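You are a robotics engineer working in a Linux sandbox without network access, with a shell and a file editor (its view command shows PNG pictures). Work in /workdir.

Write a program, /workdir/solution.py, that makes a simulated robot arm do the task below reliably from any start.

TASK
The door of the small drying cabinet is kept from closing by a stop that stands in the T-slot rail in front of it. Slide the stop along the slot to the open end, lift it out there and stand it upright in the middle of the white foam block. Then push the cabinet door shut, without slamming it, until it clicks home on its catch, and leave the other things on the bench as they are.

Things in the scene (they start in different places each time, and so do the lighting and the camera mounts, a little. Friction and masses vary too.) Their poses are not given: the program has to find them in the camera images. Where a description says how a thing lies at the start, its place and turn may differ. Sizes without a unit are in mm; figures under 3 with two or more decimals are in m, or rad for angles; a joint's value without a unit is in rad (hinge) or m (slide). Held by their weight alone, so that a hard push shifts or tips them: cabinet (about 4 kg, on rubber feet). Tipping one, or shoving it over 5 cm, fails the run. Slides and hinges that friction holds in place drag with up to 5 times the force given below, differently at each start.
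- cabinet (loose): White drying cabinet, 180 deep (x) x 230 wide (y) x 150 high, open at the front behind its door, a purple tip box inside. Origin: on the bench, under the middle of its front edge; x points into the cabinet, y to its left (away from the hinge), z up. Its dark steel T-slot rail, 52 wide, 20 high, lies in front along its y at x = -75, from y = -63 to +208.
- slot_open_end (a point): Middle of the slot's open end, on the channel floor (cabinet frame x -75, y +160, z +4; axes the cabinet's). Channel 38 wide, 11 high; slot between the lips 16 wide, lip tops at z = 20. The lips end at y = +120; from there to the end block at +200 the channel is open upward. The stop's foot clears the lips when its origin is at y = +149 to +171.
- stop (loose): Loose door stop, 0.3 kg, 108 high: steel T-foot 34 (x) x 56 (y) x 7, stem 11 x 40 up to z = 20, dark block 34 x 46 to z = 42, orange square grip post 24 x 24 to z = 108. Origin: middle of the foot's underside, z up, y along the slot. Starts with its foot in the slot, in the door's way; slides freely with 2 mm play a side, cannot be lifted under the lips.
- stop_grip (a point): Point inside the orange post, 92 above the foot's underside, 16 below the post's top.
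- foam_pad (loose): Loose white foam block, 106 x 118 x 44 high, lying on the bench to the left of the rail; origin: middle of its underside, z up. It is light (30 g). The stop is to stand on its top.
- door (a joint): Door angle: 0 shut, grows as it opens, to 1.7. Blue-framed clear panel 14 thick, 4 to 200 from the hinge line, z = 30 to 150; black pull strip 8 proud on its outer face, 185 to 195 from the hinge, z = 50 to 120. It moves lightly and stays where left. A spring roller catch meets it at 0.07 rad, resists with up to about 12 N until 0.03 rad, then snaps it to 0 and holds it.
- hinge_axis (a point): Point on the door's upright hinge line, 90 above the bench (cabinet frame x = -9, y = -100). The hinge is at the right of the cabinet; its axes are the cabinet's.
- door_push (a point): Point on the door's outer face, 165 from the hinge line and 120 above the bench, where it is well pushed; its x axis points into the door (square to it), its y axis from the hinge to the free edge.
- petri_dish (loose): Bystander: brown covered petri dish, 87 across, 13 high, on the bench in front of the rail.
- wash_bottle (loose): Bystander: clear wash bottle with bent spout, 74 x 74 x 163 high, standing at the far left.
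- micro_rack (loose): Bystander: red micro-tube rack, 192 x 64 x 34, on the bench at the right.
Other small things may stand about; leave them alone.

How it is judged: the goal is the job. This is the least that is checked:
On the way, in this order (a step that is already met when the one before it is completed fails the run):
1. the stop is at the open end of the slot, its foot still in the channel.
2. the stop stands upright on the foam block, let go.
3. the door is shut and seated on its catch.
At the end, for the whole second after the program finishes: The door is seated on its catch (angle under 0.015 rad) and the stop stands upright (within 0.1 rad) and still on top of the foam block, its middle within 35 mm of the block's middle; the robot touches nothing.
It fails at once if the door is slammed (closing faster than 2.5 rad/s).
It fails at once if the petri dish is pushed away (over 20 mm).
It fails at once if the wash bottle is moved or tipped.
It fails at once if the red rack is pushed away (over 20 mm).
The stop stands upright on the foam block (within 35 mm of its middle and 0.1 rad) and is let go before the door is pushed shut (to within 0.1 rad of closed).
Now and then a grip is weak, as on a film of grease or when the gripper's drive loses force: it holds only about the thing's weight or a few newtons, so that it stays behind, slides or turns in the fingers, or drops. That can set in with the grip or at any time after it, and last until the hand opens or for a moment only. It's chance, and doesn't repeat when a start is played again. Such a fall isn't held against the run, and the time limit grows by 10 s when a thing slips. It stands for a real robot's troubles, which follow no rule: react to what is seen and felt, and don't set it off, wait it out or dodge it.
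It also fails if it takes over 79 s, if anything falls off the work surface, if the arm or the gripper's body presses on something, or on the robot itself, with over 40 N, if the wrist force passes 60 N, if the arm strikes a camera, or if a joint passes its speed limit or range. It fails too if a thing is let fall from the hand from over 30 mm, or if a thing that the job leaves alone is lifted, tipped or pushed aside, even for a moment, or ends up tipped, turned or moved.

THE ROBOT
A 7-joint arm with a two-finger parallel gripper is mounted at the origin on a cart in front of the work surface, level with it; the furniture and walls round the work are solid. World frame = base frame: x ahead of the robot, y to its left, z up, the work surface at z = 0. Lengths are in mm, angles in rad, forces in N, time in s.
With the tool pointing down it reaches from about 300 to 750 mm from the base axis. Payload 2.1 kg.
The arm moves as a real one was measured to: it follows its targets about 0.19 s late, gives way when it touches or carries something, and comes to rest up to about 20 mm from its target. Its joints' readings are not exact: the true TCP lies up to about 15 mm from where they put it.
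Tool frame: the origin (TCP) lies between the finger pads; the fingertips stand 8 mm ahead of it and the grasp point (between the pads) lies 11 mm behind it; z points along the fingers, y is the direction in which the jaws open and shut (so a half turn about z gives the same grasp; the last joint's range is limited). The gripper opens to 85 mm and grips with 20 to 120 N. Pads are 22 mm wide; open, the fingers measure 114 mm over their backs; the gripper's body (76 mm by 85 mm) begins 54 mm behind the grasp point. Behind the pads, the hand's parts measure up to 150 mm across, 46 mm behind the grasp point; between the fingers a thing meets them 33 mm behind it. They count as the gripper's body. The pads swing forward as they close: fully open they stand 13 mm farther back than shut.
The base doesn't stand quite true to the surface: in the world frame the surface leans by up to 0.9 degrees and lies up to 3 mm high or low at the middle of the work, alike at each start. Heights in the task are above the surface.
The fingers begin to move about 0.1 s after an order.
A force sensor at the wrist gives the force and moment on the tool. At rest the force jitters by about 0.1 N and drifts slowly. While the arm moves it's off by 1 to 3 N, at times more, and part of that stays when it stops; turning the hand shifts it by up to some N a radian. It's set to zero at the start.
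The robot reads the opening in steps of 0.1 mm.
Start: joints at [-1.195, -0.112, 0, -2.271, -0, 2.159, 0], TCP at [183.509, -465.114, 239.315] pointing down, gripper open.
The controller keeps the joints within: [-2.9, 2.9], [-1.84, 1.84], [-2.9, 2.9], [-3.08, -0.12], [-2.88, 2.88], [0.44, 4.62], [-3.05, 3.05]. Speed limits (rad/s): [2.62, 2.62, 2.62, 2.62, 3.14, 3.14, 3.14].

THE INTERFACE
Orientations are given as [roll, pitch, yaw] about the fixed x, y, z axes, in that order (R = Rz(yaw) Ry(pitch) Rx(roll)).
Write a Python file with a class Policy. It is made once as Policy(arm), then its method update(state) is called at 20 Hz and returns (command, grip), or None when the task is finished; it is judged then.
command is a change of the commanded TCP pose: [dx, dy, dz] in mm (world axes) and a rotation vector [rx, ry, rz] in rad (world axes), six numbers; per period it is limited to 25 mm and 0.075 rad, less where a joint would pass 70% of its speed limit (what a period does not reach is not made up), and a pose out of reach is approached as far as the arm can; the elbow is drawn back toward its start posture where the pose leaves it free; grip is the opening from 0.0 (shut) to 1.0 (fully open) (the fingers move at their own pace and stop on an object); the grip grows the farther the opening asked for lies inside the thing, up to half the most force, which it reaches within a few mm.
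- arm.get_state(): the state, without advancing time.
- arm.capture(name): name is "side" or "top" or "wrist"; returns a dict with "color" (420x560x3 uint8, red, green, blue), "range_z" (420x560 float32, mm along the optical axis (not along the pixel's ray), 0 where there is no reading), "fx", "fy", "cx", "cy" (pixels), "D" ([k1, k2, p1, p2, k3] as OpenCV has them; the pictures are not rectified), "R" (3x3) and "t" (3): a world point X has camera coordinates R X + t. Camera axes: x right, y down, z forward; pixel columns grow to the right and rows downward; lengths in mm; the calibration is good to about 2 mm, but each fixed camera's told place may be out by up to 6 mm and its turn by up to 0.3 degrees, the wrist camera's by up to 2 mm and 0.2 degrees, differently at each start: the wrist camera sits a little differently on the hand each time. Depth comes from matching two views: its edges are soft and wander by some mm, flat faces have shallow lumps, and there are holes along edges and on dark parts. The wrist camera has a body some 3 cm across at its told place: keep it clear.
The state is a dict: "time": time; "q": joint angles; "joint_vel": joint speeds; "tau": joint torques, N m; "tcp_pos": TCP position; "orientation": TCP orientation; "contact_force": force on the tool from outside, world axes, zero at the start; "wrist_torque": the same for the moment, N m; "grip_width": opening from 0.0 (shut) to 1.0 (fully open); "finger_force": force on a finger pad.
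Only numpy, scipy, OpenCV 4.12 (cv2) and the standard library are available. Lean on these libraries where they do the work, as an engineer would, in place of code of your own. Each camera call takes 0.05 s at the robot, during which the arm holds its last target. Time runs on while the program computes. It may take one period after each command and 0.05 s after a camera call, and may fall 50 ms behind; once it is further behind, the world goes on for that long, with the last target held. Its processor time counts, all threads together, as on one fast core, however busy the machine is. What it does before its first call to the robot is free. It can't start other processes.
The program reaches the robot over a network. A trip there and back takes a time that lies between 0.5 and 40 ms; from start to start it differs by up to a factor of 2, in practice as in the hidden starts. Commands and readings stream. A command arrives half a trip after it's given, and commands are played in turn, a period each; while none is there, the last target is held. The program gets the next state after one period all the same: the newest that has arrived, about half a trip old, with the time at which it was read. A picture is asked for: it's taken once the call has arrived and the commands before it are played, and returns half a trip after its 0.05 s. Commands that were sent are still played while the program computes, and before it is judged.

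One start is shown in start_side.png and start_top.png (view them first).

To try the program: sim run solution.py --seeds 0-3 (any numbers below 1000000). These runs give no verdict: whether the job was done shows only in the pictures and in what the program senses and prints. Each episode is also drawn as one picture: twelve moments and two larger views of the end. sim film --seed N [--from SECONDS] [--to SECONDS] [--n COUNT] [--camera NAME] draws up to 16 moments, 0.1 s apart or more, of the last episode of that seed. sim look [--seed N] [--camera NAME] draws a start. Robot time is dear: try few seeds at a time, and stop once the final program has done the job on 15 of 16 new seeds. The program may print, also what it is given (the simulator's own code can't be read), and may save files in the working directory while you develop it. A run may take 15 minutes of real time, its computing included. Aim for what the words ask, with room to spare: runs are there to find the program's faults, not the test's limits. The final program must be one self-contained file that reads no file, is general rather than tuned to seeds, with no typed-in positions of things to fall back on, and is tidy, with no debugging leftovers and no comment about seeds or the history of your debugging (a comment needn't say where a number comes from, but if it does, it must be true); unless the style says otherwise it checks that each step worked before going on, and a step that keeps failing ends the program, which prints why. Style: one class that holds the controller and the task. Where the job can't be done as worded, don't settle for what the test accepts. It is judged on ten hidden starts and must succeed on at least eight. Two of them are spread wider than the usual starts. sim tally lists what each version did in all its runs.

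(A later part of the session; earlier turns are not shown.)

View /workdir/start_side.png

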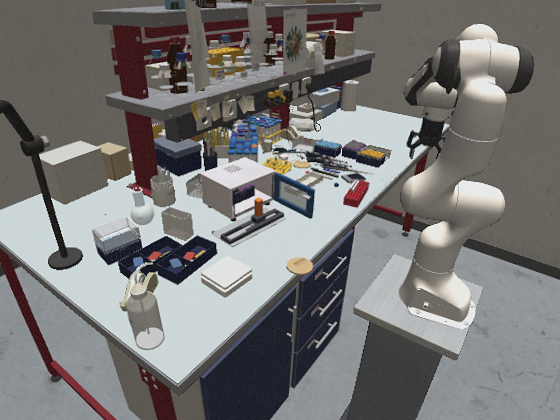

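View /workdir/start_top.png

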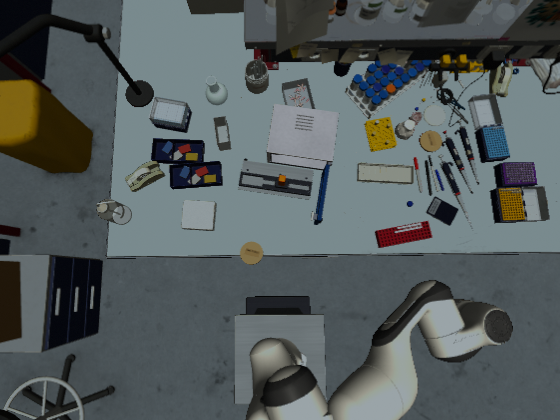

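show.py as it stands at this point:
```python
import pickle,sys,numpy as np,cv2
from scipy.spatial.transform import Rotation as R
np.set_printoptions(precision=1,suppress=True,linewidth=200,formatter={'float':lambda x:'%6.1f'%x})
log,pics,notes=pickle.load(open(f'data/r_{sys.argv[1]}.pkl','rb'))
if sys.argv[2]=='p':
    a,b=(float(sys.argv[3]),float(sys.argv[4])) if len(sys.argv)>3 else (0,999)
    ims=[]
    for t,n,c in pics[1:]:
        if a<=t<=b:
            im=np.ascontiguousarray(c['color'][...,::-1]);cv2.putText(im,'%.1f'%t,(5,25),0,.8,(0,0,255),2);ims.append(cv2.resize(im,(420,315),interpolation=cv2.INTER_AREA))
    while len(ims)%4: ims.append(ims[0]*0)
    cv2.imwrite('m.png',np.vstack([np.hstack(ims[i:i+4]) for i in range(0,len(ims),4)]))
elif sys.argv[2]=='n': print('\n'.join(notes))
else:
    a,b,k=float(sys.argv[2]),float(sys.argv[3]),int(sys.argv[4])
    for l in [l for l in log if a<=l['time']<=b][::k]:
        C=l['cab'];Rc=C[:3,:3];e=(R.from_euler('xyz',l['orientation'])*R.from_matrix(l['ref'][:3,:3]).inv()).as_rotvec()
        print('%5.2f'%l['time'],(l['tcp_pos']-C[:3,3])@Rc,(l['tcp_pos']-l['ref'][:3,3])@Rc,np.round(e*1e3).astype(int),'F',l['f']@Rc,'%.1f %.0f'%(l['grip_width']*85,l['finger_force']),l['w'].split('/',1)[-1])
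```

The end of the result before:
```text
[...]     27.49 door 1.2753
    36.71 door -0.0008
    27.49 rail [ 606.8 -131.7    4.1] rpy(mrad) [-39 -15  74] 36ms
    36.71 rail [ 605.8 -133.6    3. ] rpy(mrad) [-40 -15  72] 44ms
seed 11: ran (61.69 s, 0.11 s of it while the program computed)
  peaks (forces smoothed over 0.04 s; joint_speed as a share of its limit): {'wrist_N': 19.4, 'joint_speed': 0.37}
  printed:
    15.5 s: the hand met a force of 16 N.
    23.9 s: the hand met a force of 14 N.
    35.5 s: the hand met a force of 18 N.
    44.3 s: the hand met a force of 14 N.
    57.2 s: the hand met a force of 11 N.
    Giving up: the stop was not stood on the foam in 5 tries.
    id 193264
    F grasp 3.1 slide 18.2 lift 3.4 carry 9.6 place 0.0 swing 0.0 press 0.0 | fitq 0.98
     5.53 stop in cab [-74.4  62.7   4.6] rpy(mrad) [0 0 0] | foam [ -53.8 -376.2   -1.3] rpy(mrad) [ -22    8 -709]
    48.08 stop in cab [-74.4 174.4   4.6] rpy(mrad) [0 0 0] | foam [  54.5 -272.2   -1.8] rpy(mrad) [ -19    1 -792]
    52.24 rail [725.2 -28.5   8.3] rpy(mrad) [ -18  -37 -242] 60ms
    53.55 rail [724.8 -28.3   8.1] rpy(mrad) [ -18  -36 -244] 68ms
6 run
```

```bash
cd /workdir; cp data/r_193264.pkl data/r_11a.pkl; python3 show.py 11a n | cut -c1-150; python3 show.py 11a 9 17 2 | cut -c1-170; python3 show.py 11a 52 58 3| cut -c1-170; python3 show.py 11a p 0 36
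```

View /workdir/m.png

```text
 0.00 cabinet [790.3 -70.8  -3.4] rpy(mrad) [  -8   -4 -193]
 0.00 foam block [483.4 362.3  -7.9] rpy(mrad) [ -9   2 445]
 3.55 foam block [512.5 359.2  -0.6] rpy(mrad) [-29 -26 538]
 5.53 rail [721.5 -66.1   6.9] rpy(mrad) [ -27  -31 -171] 40ms
 5.53 stop in cab [-74.4  62.7   4.6] rpy(mrad) [0 0 0] | foam [ -53.8 -376.2   -1.3] rpy(mrad) [ -22    8 -709]
 9.64 held [ -4.3   0.  -75.6] rpy(mrad) [ 0 19  0] shift 5.0 cab [-77.5  62.4   4.7] w 23.2 ff 60
 9.64 rail [720.1 -60.    6.5] rpy(mrad) [ -23  -30 -163] 36ms
 9.64 held [ -4.2  -0.  -75.6] rpy(mrad) [ 0 18  0] shift 0.1 cab [-74.4  57.3   4.6] w 23.2 ff 60
11.35 rail [722.5 -58.9   7.7] rpy(mrad) [ -22  -32 -161] 36ms
11.35 held [ -4.5   0.  -75.6] rpy(mrad) [ 0 21  0] shift 0.3 cab [-77.5 112.9   4.7] w 23.2 ff 60
12.78 rail [731.3 -14.9   7.5] rpy(mrad) [ -21  -33 -161] 64ms
12.78 held [ -4.4   0.  -75.7] rpy(mrad) [ 0 20  0] shift 0.1 cab [-77.1 115.2   4.7] w 23.2 ff 59
15.36 rail [732.3  -3.3   7.8] rpy(mrad) [ -17  -36 -209] 64ms
15.36 held [ -4.    0.  -75.7] rpy(mrad) [ 0 16  0] shift 0.4 cab [-76.5 132.6   5. ] w 23.2 ff 60
18.84 rail [726.1 -47.3   9.1] rpy(mrad) [ -22  -37 -215] 48ms
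18.84 stop in cab [-75.3 169.    4.6] rpy(mrad) [0 0 0] | foam [  36.  -283.8   -1.4] rpy(mrad) [ -19    2 -753]
22.85 held [ -6.1  -0.  -75.4] rpy(mrad) [ 0 27  0] shift 6.5 cab [-80.  174.8   4.9] w 23.2 ff 59
22.85 rail [735.9  12.7   7.4] rpy(mrad) [ -20  -36 -207] 52ms
22.85 held [ -5.8  -0.  -75.3] rpy(mrad) [ 0 23  0] shift 0.3 cab [-75.6 114.6   4.8] w 23.2 ff 59
27.66 rail [731.5 -24.    8.6] rpy(mrad) [ -23  -37 -213] 48ms
27.66 stop in cab [-75.1 149.8   4.5] rpy(mrad) [0 0 0] | foam [  39.3 -280.6   -1.7] rpy(mrad) [ -19    2 -751]
31.52 held [ -3.2  -0.  -74.8] rpy(mrad) [ 0 18  0] shift 3.6 cab [-78.4 151.1   5.1] w 23.2 ff 60
31.52 rail [724.6 -42.    8.5] rpy(mrad) [ -19  -36 -205] 120ms
31.52 held [ -3.   -0.  -74.7] rpy(mrad) [ 0 16  0] shift 0.2 cab [-73.8 170.7   4.9] w 23.2 ff 60
32.84 rail [733.1   1.3   7.4] rpy(mrad) [ -20  -35 -207] 64ms
32.84 held [ -2.9  -0.  -74.8] rpy(mrad) [ 0 15  0] shift 0.1 cab [-73.1 115.7   4.7] w 23.2 ff 60
35.42 rail [739.7  30.3   7.4] rpy(mrad) [ -15  -37 -246] 48ms
35.42 held [ -2.7  -0.  -74.9] rpy(mrad) [ 0 13  0] shift 0.3 cab [-76.4 112.3   5.2] w 23.2 ff 62
39.05 rail [734.4  -6.7   8.4] rpy(mrad) [ -21  -39 -250] 40ms
39.05 stop in cab [-75.  145.2   4.7] rpy(mrad) [0 0 0] | foam [  53.3 -272.2   -1.5] rpy(mrad) [ -19    0 -787]
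43.22 held [ -4.7  -0.  -75.4] rpy(mrad) [ 0 24  0] shift 5.2 cab [-79.1 146.2   4.8] w 23.2 ff 60
43.22 rail [737.2  19.5   7.5] rpy(mrad) [ -18  -37 -246] 40ms
43.22 held [ -4.5  -0.  -75.4] rpy(mrad) [ 0 21  0] shift 0.2 cab [-74.8 120.4   4.6] w 23.2 ff 60
48.08 rail [726.7 -34.3   8.8] rpy(mrad) [ -21  -38 -254] 40ms
48.08 stop in cab [-74.4 174.4   4.6] rpy(mrad) [0 0 0] | foam [  54.5 -272.2   -1.8] rpy(mrad) [ -19    1 -792]
52.24 held [ -4.7   0.  -74.9] rpy(mrad) [ 0 22  0] shift 5.0 cab [-78.3 174.3   5. ] w 23.2 ff 61
52.24 rail [725.2 -28.5   8.3] rpy(mrad) [ -18  -37 -242] 60ms
52.24 held [ -4.7   0.  -75. ] rpy(mrad) [ 0 21  0] shift 0.1 cab [-73.4 170.    4.6] w 23.2 ff 61
53.55 rail [724.8 -28.3   8.1] rpy(mrad) [ -18  -36 -244] 68ms
53.55 held [ -5.    0.  -74.9] rpy(mrad) [ 0 25  0] shift 0.3 cab [-73.7 159.8   4.7] w 23.2 ff 61
54.63 held [ -4.7   0.  -74.9] rpy(mrad) [ 0 21  0] shift 0.3 cab [-74.5 159.6  11.2] w 23.2 ff 60
55.62 highest 31.7
 9.04 [ -76.6   61.9   79.2] [  -0.2   -0.6    1.4] [-4 -6 -1] F [   0.1   -0.2    0.1] 42.0 0 grasp/wait
 9.14 [ -75.5   62.2   80.0] [   1.0   -0.3    2.2] [-4 -9 -1] F [   0.2    0.0    0.0] 32.4 0 grasp/wait
 9.24 [ -74.4   62.5   80.6] [   2.1    0.0    2.8] [ -4 -11  -1] F [   0.2    0.0   -0.9] 23.2 59 grasp/wait
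 9.34 [ -73.9   62.4   80.4] [   2.5   -0.1    2.6] [ -4 -11  -2] F [   0.0    0.1    0.4] 23.2 59 grasp/wait
 9.44 [ -74.0   62.4   80.4] [   2.5   -0.1    2.6] [ -3 -11  -2] F [  -0.6   -0.1    2.0] 23.2 59 grasp/wait
 9.54 [ -73.9   62.4   80.4] [   2.5   -0.1    2.6] [ -3 -11  -3] F [  -0.6   -0.2    2.3] 23.2 59 grasp/wait
 9.64 [ -71.0   57.5   80.3] [   2.5   -0.4    2.6] [ -2 -11  -4] F [  -0.5   -0.3    2.6] 23.2 60 slide_to_open_end/move
 9.90 [ -71.1   57.5   80.3] [   2.4   -2.4    2.4] [ -2 -10  -5] F [  -0.3   -0.2    3.0] 23.2 60 slide_to_open_end/move
10.00 [ -71.1   57.6   80.3] [   2.3   -6.0    2.2] [-2 -9 -5] F [  -0.1   -0.4    3.0] 23.2 60 slide_to_open_end/move
10.10 [ -71.1   57.8   80.3] [   2.2  -10.8    1.9] [-2 -7 -6] F [   0.3   -0.8    2.9] 23.2 60 slide_to_open_end/move
10.20 [ -71.2   59.3   80.3] [   2.0  -15.3    1.5] [-2 -5 -5] F [   0.5   -1.3    2.9] 23.2 60 slide_to_open_end/move
10.30 [ -71.4   62.8   80.3] [   1.6  -18.4    1.2] [-2 -2 -1] F [   0.7   -1.5    2.8] 23.2 60 slide_to_open_end/move
10.40 [ -71.8   68.3   80.4] [   1.0  -19.7    0.9] [-1  1  6] F [   0.7   -1.4    2.6] 23.2 60 slide_to_open_end/move
10.50 [ -72.2   75.0   80.6] [   0.5  -19.8    0.7] [-1  3 12] F [   0.7   -0.8    2.4] 23.2 60 slide_to_open_end/move
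10.60 [ -72.6   82.2   80.7] [  -0.1  -19.0    0.4] [-1  5 14] F [   0.8   -1.0    2.4] 23.2 59 slide_to_open_end/move
10.70 [ -72.9   89.5   80.8] [  -0.5  -17.2    0.2] [-1  6 14] F [   0.4   -0.8    2.4] 23.2 59 slide_to_open_end/move
10.80 [ -72.7   96.6   81.0] [  -0.4  -14.4    0.1] [ 0  5 12] F [   0.6   -0.9    2.2] 23.2 59 slide_to_open_end/move
10.90 [ -72.5  102.7   81.2] [  -0.3  -11.2    0.1] [0 5 9] F [   0.6   -0.8    1.9] 23.2 59 slide_to_open_end/move
11.00 [ -72.4  107.7   81.2] [  -0.3   -7.3    0.1] [1 4 7] F [   0.9   -0.7    2.2] 23.2 59 slide_to_open_end/move
11.10 [ -72.3  111.5   81.3] [  -0.1   -3.5    0.2] [1 3 5] F [   0.6   -0.8    2.4] 23.2 59 slide_to_open_end/settle/wait
11.20 [ -72.2  113.7   81.4] [   0.0   -1.3    0.2] [1 3 3] F [   0.5   -0.5    2.1] 23.2 59 slide_to_open_end/settle/wait
11.30 [ -72.0  114.1   81.4] [   0.1   -0.9    0.2] [1 3 1] F [   0.6   -0.7    2.2] 23.2 60 slide_to_open_end/settle/wait
11.48 [ -73.9  112.8   80.3] [   0.1   -2.1    0.2] [ 2  3 -1] F [   0.6   -0.4    2.2] 23.2 60 slide_to_open_end/move
11.58 [ -73.9  112.9   80.3] [  -0.0   -5.3    0.1] [ 1  3 -2] F [   0.7   -0.5    1.9] 23.2 60 slide_to_open_end/move
11.68 [ -73.9  113.0   80.3] [  -0.2   -9.9    0.0] [ 1  4 -3] F [   0.8   -1.0    1.9] 23.2 59 slide_to_open_end/move
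11.78 [ -73.9  114.4   80.4] [  -0.5  -14.4   -0.1] [ 1  4 -3] F [   0.8   -1.2    1.9] 23.2 59 slide_to_open_end/move
11.88 [ -73.8  117.9   80.5] [  -0.6  -17.3   -0.1] [ 1  4 -3] F [   0.9   -1.4    1.7] 23.2 59 slide_to_open_end/move
11.98 [ -73.8  123.6   80.6] [  -0.9  -18.2   -0.2] [ 1  3 -2] F [   0.6   -0.8    1.5] 23.2 59 slide_to_open_end/move
12.08 [ -73.7  130.6   80.7] [  -1.1  -17.4   -0.1] [ 2  2 -2] F [   0.8   -0.8    2.0] 23.2 59 slide_to_open_end/move
12.18 [ -73.5  138.1   81.0] [  -1.1  -15.3   -0.0] [ 3  1 -1] F [   0.9   -0.5    1.6] 23.2 59 slide_to_open_end/move
12.28 [ -73.3  145.2   81.1] [  -1.1  -12.2    0.0] [3 0 0] F [   0.8   -0.9    1.5] 23.2 59 slide_to_open_end/move
12.38 [ -73.1  151.3   81.2] [  -1.0   -8.4    0.0] [3 0 0] F [   0.8   -0.8    1.4] 23.2 59 slide_to_open_end/move
12.48 [ -72.9  156.1   81.3] [  -0.7   -3.9    0.1] [4 1 0] F [   0.5   -0.5    1.6] 23.2 59 slide_to_open_end/settle/wait
12.58 [ -72.6  159.0   81.3] [  -0.5   -1.0    0.2] [3 1 0] F [   0.4   -0.8    1.8] 23.2 59 slide_to_open_end/settle/wait
12.68 [ -72.5  159.9   81.3] [  -0.4   -0.1    0.1] [ 3  2 -1] F [   0.3   -0.6    1.7] 23.2 59 slide_to_open_end/settle/wait
12.78 [ -74.0  115.2   80.4] [  -0.3   -0.4    0.0] [ 2  3 -1] F [   0.0   -0.1    1.6] 23.2 59 slide_to_open_end/move
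12.96 [ -74.0  115.2   80.4] [  -0.4   -2.7    0.0] [ 2  3 -1] F [  -0.1    0.0    1.7] 23.2 59 slide_to_open_end/move
13.06 [ -74.0  115.3   80.4] [  -0.5   -6.9   -0.1] [ 1  3 -1] F [  -0.1   -0.1    1.7] 23.2 59 slide_to_open_end/move
13.16 [ -74.0  115.6   80.4] [  -0.7  -12.2   -0.2] [ 0  3 -2] F [  -0.1   -0.9    1.6] 23.2 59 slide_to_open_end/move
13.26 [ -73.7  117.4   80.5] [  -0.7  -16.9   -0.3] [ 0  2 -2] F [   0.0   -1.2    1.6] 23.2 59 slide_to_open_end/move
13.36 [ -73.6  121.7   80.6] [  -0.8  -19.3   -0.3] [ 0  2 -2] F [   0.5   -0.9    1.3] 23.2 59 slide_to_open_end/move
13.46 [ -73.6  126.2   80.7] [  -1.0  -21.2   -0.2] [-4  2  0] F [   0.5   -3.2    0.9] 23.2 60 slide_to_open_end/move
13.56 [ -73.3  126.7   80.8] [  -0.9  -26.3   -0.3] [-9  6 -2] F [   0.0   -6.8    2.5] 23.2 60 slide_to_open_end/move
13.66 [ -72.9  127.3   81.0] [  -0.7  -30.0   -0.2] [-13  11  -3] F [  -0.3   -8.9    2.4] 23.2 60 slide_to_open_end/move
13.76 [ -72.6  127.8   81.2] [  -0.5  -31.8   -0.0] [-18  15  -3] F [  -0.6  -10.6    2.6] 23.2 60 slide_to_open_end/move
13.86 [ -72.4  128.4   81.4] [  -0.4  -31.6    0.1] [-23  17  -3] F [  -0.9  -12.1    2.8] 23.2 60 slide_to_open_end/settle/wait
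13.96 [ -72.3  128.9   81.6] [  -0.2  -31.1    0.4] [-28  18  -2] F [  -0.7  -13.4    2.9] 23.2 60 slide_to_open_end/settle/wait
14.06 [ -72.3  129.3   81.7] [  -0.2  -30.7    0.4] [-30  18  -2] F [  -1.2  -14.7    3.2] 23.2 60 slide_to_open_end/settle/wait
14.16 [ -72.3  129.5   81.8] [  -0.2  -30.5    0.6] [-30  18  -2] F [  -1.2  -16.0    3.1] 23.2 60 slide_to_open_end/settle
14.26 [ -72.3  129.9   81.8] [  -0.2  -30.1    0.5] [-30  18  -2] F [  -0.1  -16.1    2.3] 23.2 60 slide_to_open_end/settle
14.36 [ -71.9  131.9   81.8] [   0.2  -28.1    0.6] [-30  16  -3] F [   1.1  -15.1    0.1] 23.2 60 slide_to_open_end/settle
14.46 [ -71.3  134.8   81.8] [   0.8  -25.2    0.6] [-28  12  -4] F [   1.0  -15.8    1.0] 23.2 60 slide_to_open_end/settle
14.56 [ -70.7  137.7   81.8] [   1.4  -22.3    0.6] [-27   7  -5] F [   1.3  -16.4    1.4] 23.2 60 slide_to_open_end/settle
14.66 [ -70.3  139.9   81.9] [   1.8  -20.1    0.7] [-26   3  -5] F [   0.8  -15.7    1.6] 23.2 60 slide_to_open_end/settle
14.76 [ -70.0  141.4   81.9] [   2.1  -18.6    0.6] [-24   1  -5] F [   0.6  -16.1    1.7] 23.2 60 slide_to_open_end/settle
14.86 [ -69.7  142.7   81.8] [   2.4  -17.3    0.6] [-20  -1  -7] F [   0.8  -16.1    1.4] 23.2 60 slide_to_open_end/settle
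14.96 [ -69.5  144.1   81.7] [   2.6  -15.9    0.5] [-15  -3  -9] F [   1.3  -16.3    1.2] 23.2 60 slide_to_open_end/settle
15.06 [ -69.2  145.5   81.6] [   2.9  -14.5    0.4] [-10  -5 -12] F [   1.3  -16.5    1.1] 23.2 60 slide_to_open_end/settle
15.16 [ -69.0  146.6   81.6] [   3.0  -13.4    0.3] [ -6  -6 -14] F [   1.6  -16.4    1.0] 23.2 60 slide_to_open_end/settle
15.26 [ -69.0  147.4   81.5] [   3.1  -12.6    0.3] [ -4  -7 -15] F [   1.6  -16.3    0.7] 23.2 60 slide_to_open_end/settle
15.36 [ -74.4  132.9   80.7] [   3.5  -12.6    0.3] [ -2  -7 -15] F [   2.8  -16.2    0.6] 23.2 60 slide_to_open_end/move
15.54 [ -74.3  132.7   80.6] [   0.0   -0.1   -0.0] [1 0 1] F [   3.0  -15.9    0.2] 23.2 60 wait
15.64 [ -74.2  132.5   80.6] [   0.1   -0.2   -0.0] [2 1 2] F [   3.2  -15.8    0.2] 23.2 60 wait
15.74 [ -74.1  132.2   80.5] [   0.3   -0.6    1.2] [4 1 3] F [  -0.2    0.6   -0.2] 23.2 60 set_down
15.84 [ -74.0  131.8   80.5] [   0.5   -1.0    4.0] [8 2 4] F [  -0.7    1.9    0.3] 23.2 60 set_down
15.94 [ -73.9  131.6   80.4] [   0.7   -1.2    6.8] [11  3  5] F [  -1.0    2.1    1.0] 23.2 60 set_down
16.04 [ -73.9  131.6   80.4] [   0.8   -1.3    9.5] [11  3  5] F [  -1.3    1.9    2.4] 23.2 60 set_down
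16.14 [ -73.9  131.6   80.3] [   0.0    0.0    0.0] [0 0 0] F [  -1.6    1.4    3.9] 23.2 61 wait
16.24 [ -73.9  131.7   80.2] [  -0.0    0.0   -0.0] [0 0 0] F [  -2.1    1.0    5.7] 23.2 61 wait
16.34 [ -74.2  139.9   79.8] [  -0.3    8.3   -0.5] [18 -8 -1] F [  -0.9   10.3    2.1] 32.8 2 wait
16.44 [ -77.4  155.9   78.8] [  -3.5   24.3   -1.5] [ 41 -17   7] F [  -1.9   14.1    2.8] 47.5 1 wait
16.54 [ -80.0  164.6   77.7] [  -6.1   32.9   -2.6] [ 48 -21  16] F [  -2.0   13.8    2.0] 55.9 1 wait
16.64 [ -80.6  165.3   77.2] [  -6.7   33.7   -5.6] [ 48 -20  17] F [  -2.0   14.6    1.7] 56.0 1 move
16.74 [ -79.5  162.5   76.4] [  -5.4   30.9  -12.6] [ 45 -20  14] F [  -3.1   15.0    0.0] 56.0 0 move
16.84 [ -77.7  156.7   75.2] [  -3.5   25.2  -22.7] [ 40 -18   7] F [  -3.4   14.9   -0.6] 56.0 0 move
16.94 [ -75.8  149.0   74.8] [  -1.4   17.6  -32.9] [ 33 -13  -2] F [  -2.6   15.1   -1.1] 56.0 0 move
52.04 [ -74.5  174.3   80.0] [   2.7   -1.6    2.0] [-4 -9  0] F [  -0.9   -1.2    2.7] 23.2 61 grasp/wait
52.19 [ -74.4  174.4   80.0] [   2.8   -1.5    2.0] [-4 -9  0] F [  -0.7   -1.1    2.2] 23.2 61 grasp/wait
52.50 [ -69.5  170.2   79.7] [   2.7    1.0    1.4] [-3 -5 -3] F [  -0.5   -1.1    2.6] 23.2 61 slide_to_open_end/move
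52.65 [ -69.5  170.2   79.7] [   2.5    6.1    0.1] [-2  4 -8] F [  -0.5   -1.0    2.4] 23.2 61 slide_to_open_end/move
52.80 [ -69.4  170.1   79.7] [   2.5    9.8   -0.8] [ -1  10 -13] F [  -0.6   -0.4    2.2] 23.2 61 slide_to_open_end/move
52.95 [ -69.4  169.9   79.6] [   2.5    9.9   -1.0] [ -1  11 -13] F [  -0.8    1.3    2.7] 23.2 61 slide_to_open_end/settle/wait
53.10 [ -69.4  169.6   79.5] [   2.5    9.6   -1.0] [ -1  11 -14] F [  -0.8    1.6    3.5] 23.2 61 slide_to_open_end/settle/wait
53.25 [ -69.6  168.1   79.5] [   2.3    8.1   -1.0] [ -1  10 -15] F [  -0.6    1.3    3.1] 23.2 61 slide_to_open_end/settle
53.40 [ -69.8  164.8   79.6] [   2.1    4.8   -1.0] [  0   7 -13] F [  -0.2    1.3    2.9] 23.2 61 slide_to_open_end/settle
53.55 [ -70.0  160.4   79.7] [   1.8    0.6   -1.3] [ 1  4 -9] F [   0.0    0.8    2.0] 23.2 61 lift/move
53.78 [ -71.3  156.9   79.8] [   0.3   -2.9   -4.1] [ 2  2 -4] F [   0.7    0.5    1.1] 23.2 61 lift/move
53.93 [ -72.2  156.4   79.9] [  -0.7   -3.3   -7.9] [ 1  2 -2] F [   0.6    0.5   -0.3] 23.2 60 lift/move
54.08 [ -72.8  156.1   80.0] [  -1.4   -3.6   -9.7] [ 1  3 -1] F [   0.3    0.2   -2.0] 23.2 60 lift/move
54.23 [ -72.8  156.1   80.3] [  -1.4   -3.6   -9.4] [ 1  2 -1] F [   0.2    0.2   -3.0] 23.2 60 lift/settle/wait
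54.38 [ -72.5  156.7   81.8] [  -1.0   -3.0   -7.9] [2 0 0] F [   0.2    0.2   -3.2] 23.2 60 lift/settle/wait
54.53 [ -72.2  158.0   84.1] [  -0.7   -1.7   -5.6] [ 4 -3  1] F [   0.3    0.1   -3.0] 23.2 60 lift/settle
54.77 [ -71.7  160.1   87.7] [  -0.3    0.4   -3.3] [ 5 -7  4] F [   0.2   -0.2   -2.9] 23.2 60 lift/move
54.92 [ -71.6  160.8   88.7] [  -0.4    1.2   -7.4] [ 5 -9  5] F [   0.2    0.0   -3.2] 23.2 60 lift/move
55.07 [ -72.0  160.6   90.2] [  -1.0    1.1  -12.1] [ 5 -7  5] F [   0.3    0.1   -3.4] 23.2 60 lift/move
55.22 [ -72.8  160.0   94.7] [  -1.9    0.5  -11.7] [ 4 -3  4] F [   0.1    0.3   -3.4] 23.2 60 lift/move
55.37 [ -72.6  159.8  101.3] [  -1.7    0.4   -5.4] [ 3 -1  4] F [  -0.0    0.4   -3.2] 23.2 60 lift/settle/wait
55.52 [ -72.1  159.8  106.0] [  -1.2    0.4   -0.7] [3 0 3] F [  -0.1    0.0   -2.5] 23.2 60 lift/settle/wait
55.67 [ -72.0  159.8  106.8] [  -1.2    0.4   -1.6] [3 1 3] F [   0.3    0.1   -3.0] 23.2 60 carry/rise_to/move
55.82 [ -72.2  159.5  106.7] [  -1.7    0.3   -7.4] [2 2 3] F [   0.5    0.2   -3.2] 23.2 60 carry/rise_to/move
55.97 [ -71.7  159.7  108.2] [  -1.3    0.5   -9.4] [1 3 3] F [   0.1   -0.0   -3.4] 23.2 60 carry/rise_to/move
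56.12 [ -70.3  160.1  112.3] [   0.1    0.9   -5.2] [1 2 3] F [   0.7    0.2   -2.9] 23.2 60 carry/rise_to/wait
56.27 [ -69.4  160.3  116.2] [   1.0    1.1   -1.4] [1 0 3] F [   0.3    0.1   -2.7] 23.2 60 carry/rise_to/wait
56.42 [ -69.4  160.3  117.7] [   4.9   -1.6   -0.1] [1 0 3] F [   0.2    0.2   -3.0] 23.2 60 carry/move
56.57 [ -69.5  160.4  117.8] [  14.9   -8.8   -0.5] [-1  0  4] F [   0.2   -0.1   -3.2] 23.2 60 carry/move
56.72 [ -71.5  163.7  118.1] [  27.7  -16.1   -0.9] [-3  1  6] F [   0.9   -0.2   -2.7] 23.2 60 carry/move
56.87 [ -81.3  171.9  118.4] [  35.9  -20.7   -1.4] [-6  7  6] F [   0.8   -0.8   -2.9] 23.2 60 carry/move
57.02 [ -98.1  181.4  119.2] [  38.4  -25.0   -1.6] [-19  17   7] F [   3.0   -3.5   -3.1] 23.2 59 carry/move
57.17 [-110.0  180.7  121.0] [   0.0    0.0    0.0] [0 0 0] F [   5.6   -9.3   -2.7] 23.2 60 wait
57.32 [-121.3  179.8  122.9] [ -11.3   -1.0    1.9] [-16  -5  -4] F [   8.1  -13.8   -2.2] 23.2 60 wait
57.47 [-131.3  179.2  123.7] [ -21.1   -1.6    5.6] [-23   0  -2] F [  -6.1    1.4    1.4] 23.2 60 set_down
57.62 [-136.3  179.2  122.4] [ -26.0   -1.6    8.5] [-24   6   0] F [  -5.1    1.6    1.4] 23.2 61 set_down
57.77 [-136.5  178.8  121.8] [ -26.1   -2.1   12.1] [-21   8  -5] F [  -5.9    1.5    2.0] 23.2 61 set_down
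57.92 [-135.4  177.9  119.5] [ -24.8   -3.1   13.9] [-13  12 -14] F [  -7.0    1.9    1.7] 23.2 60 set_down
```

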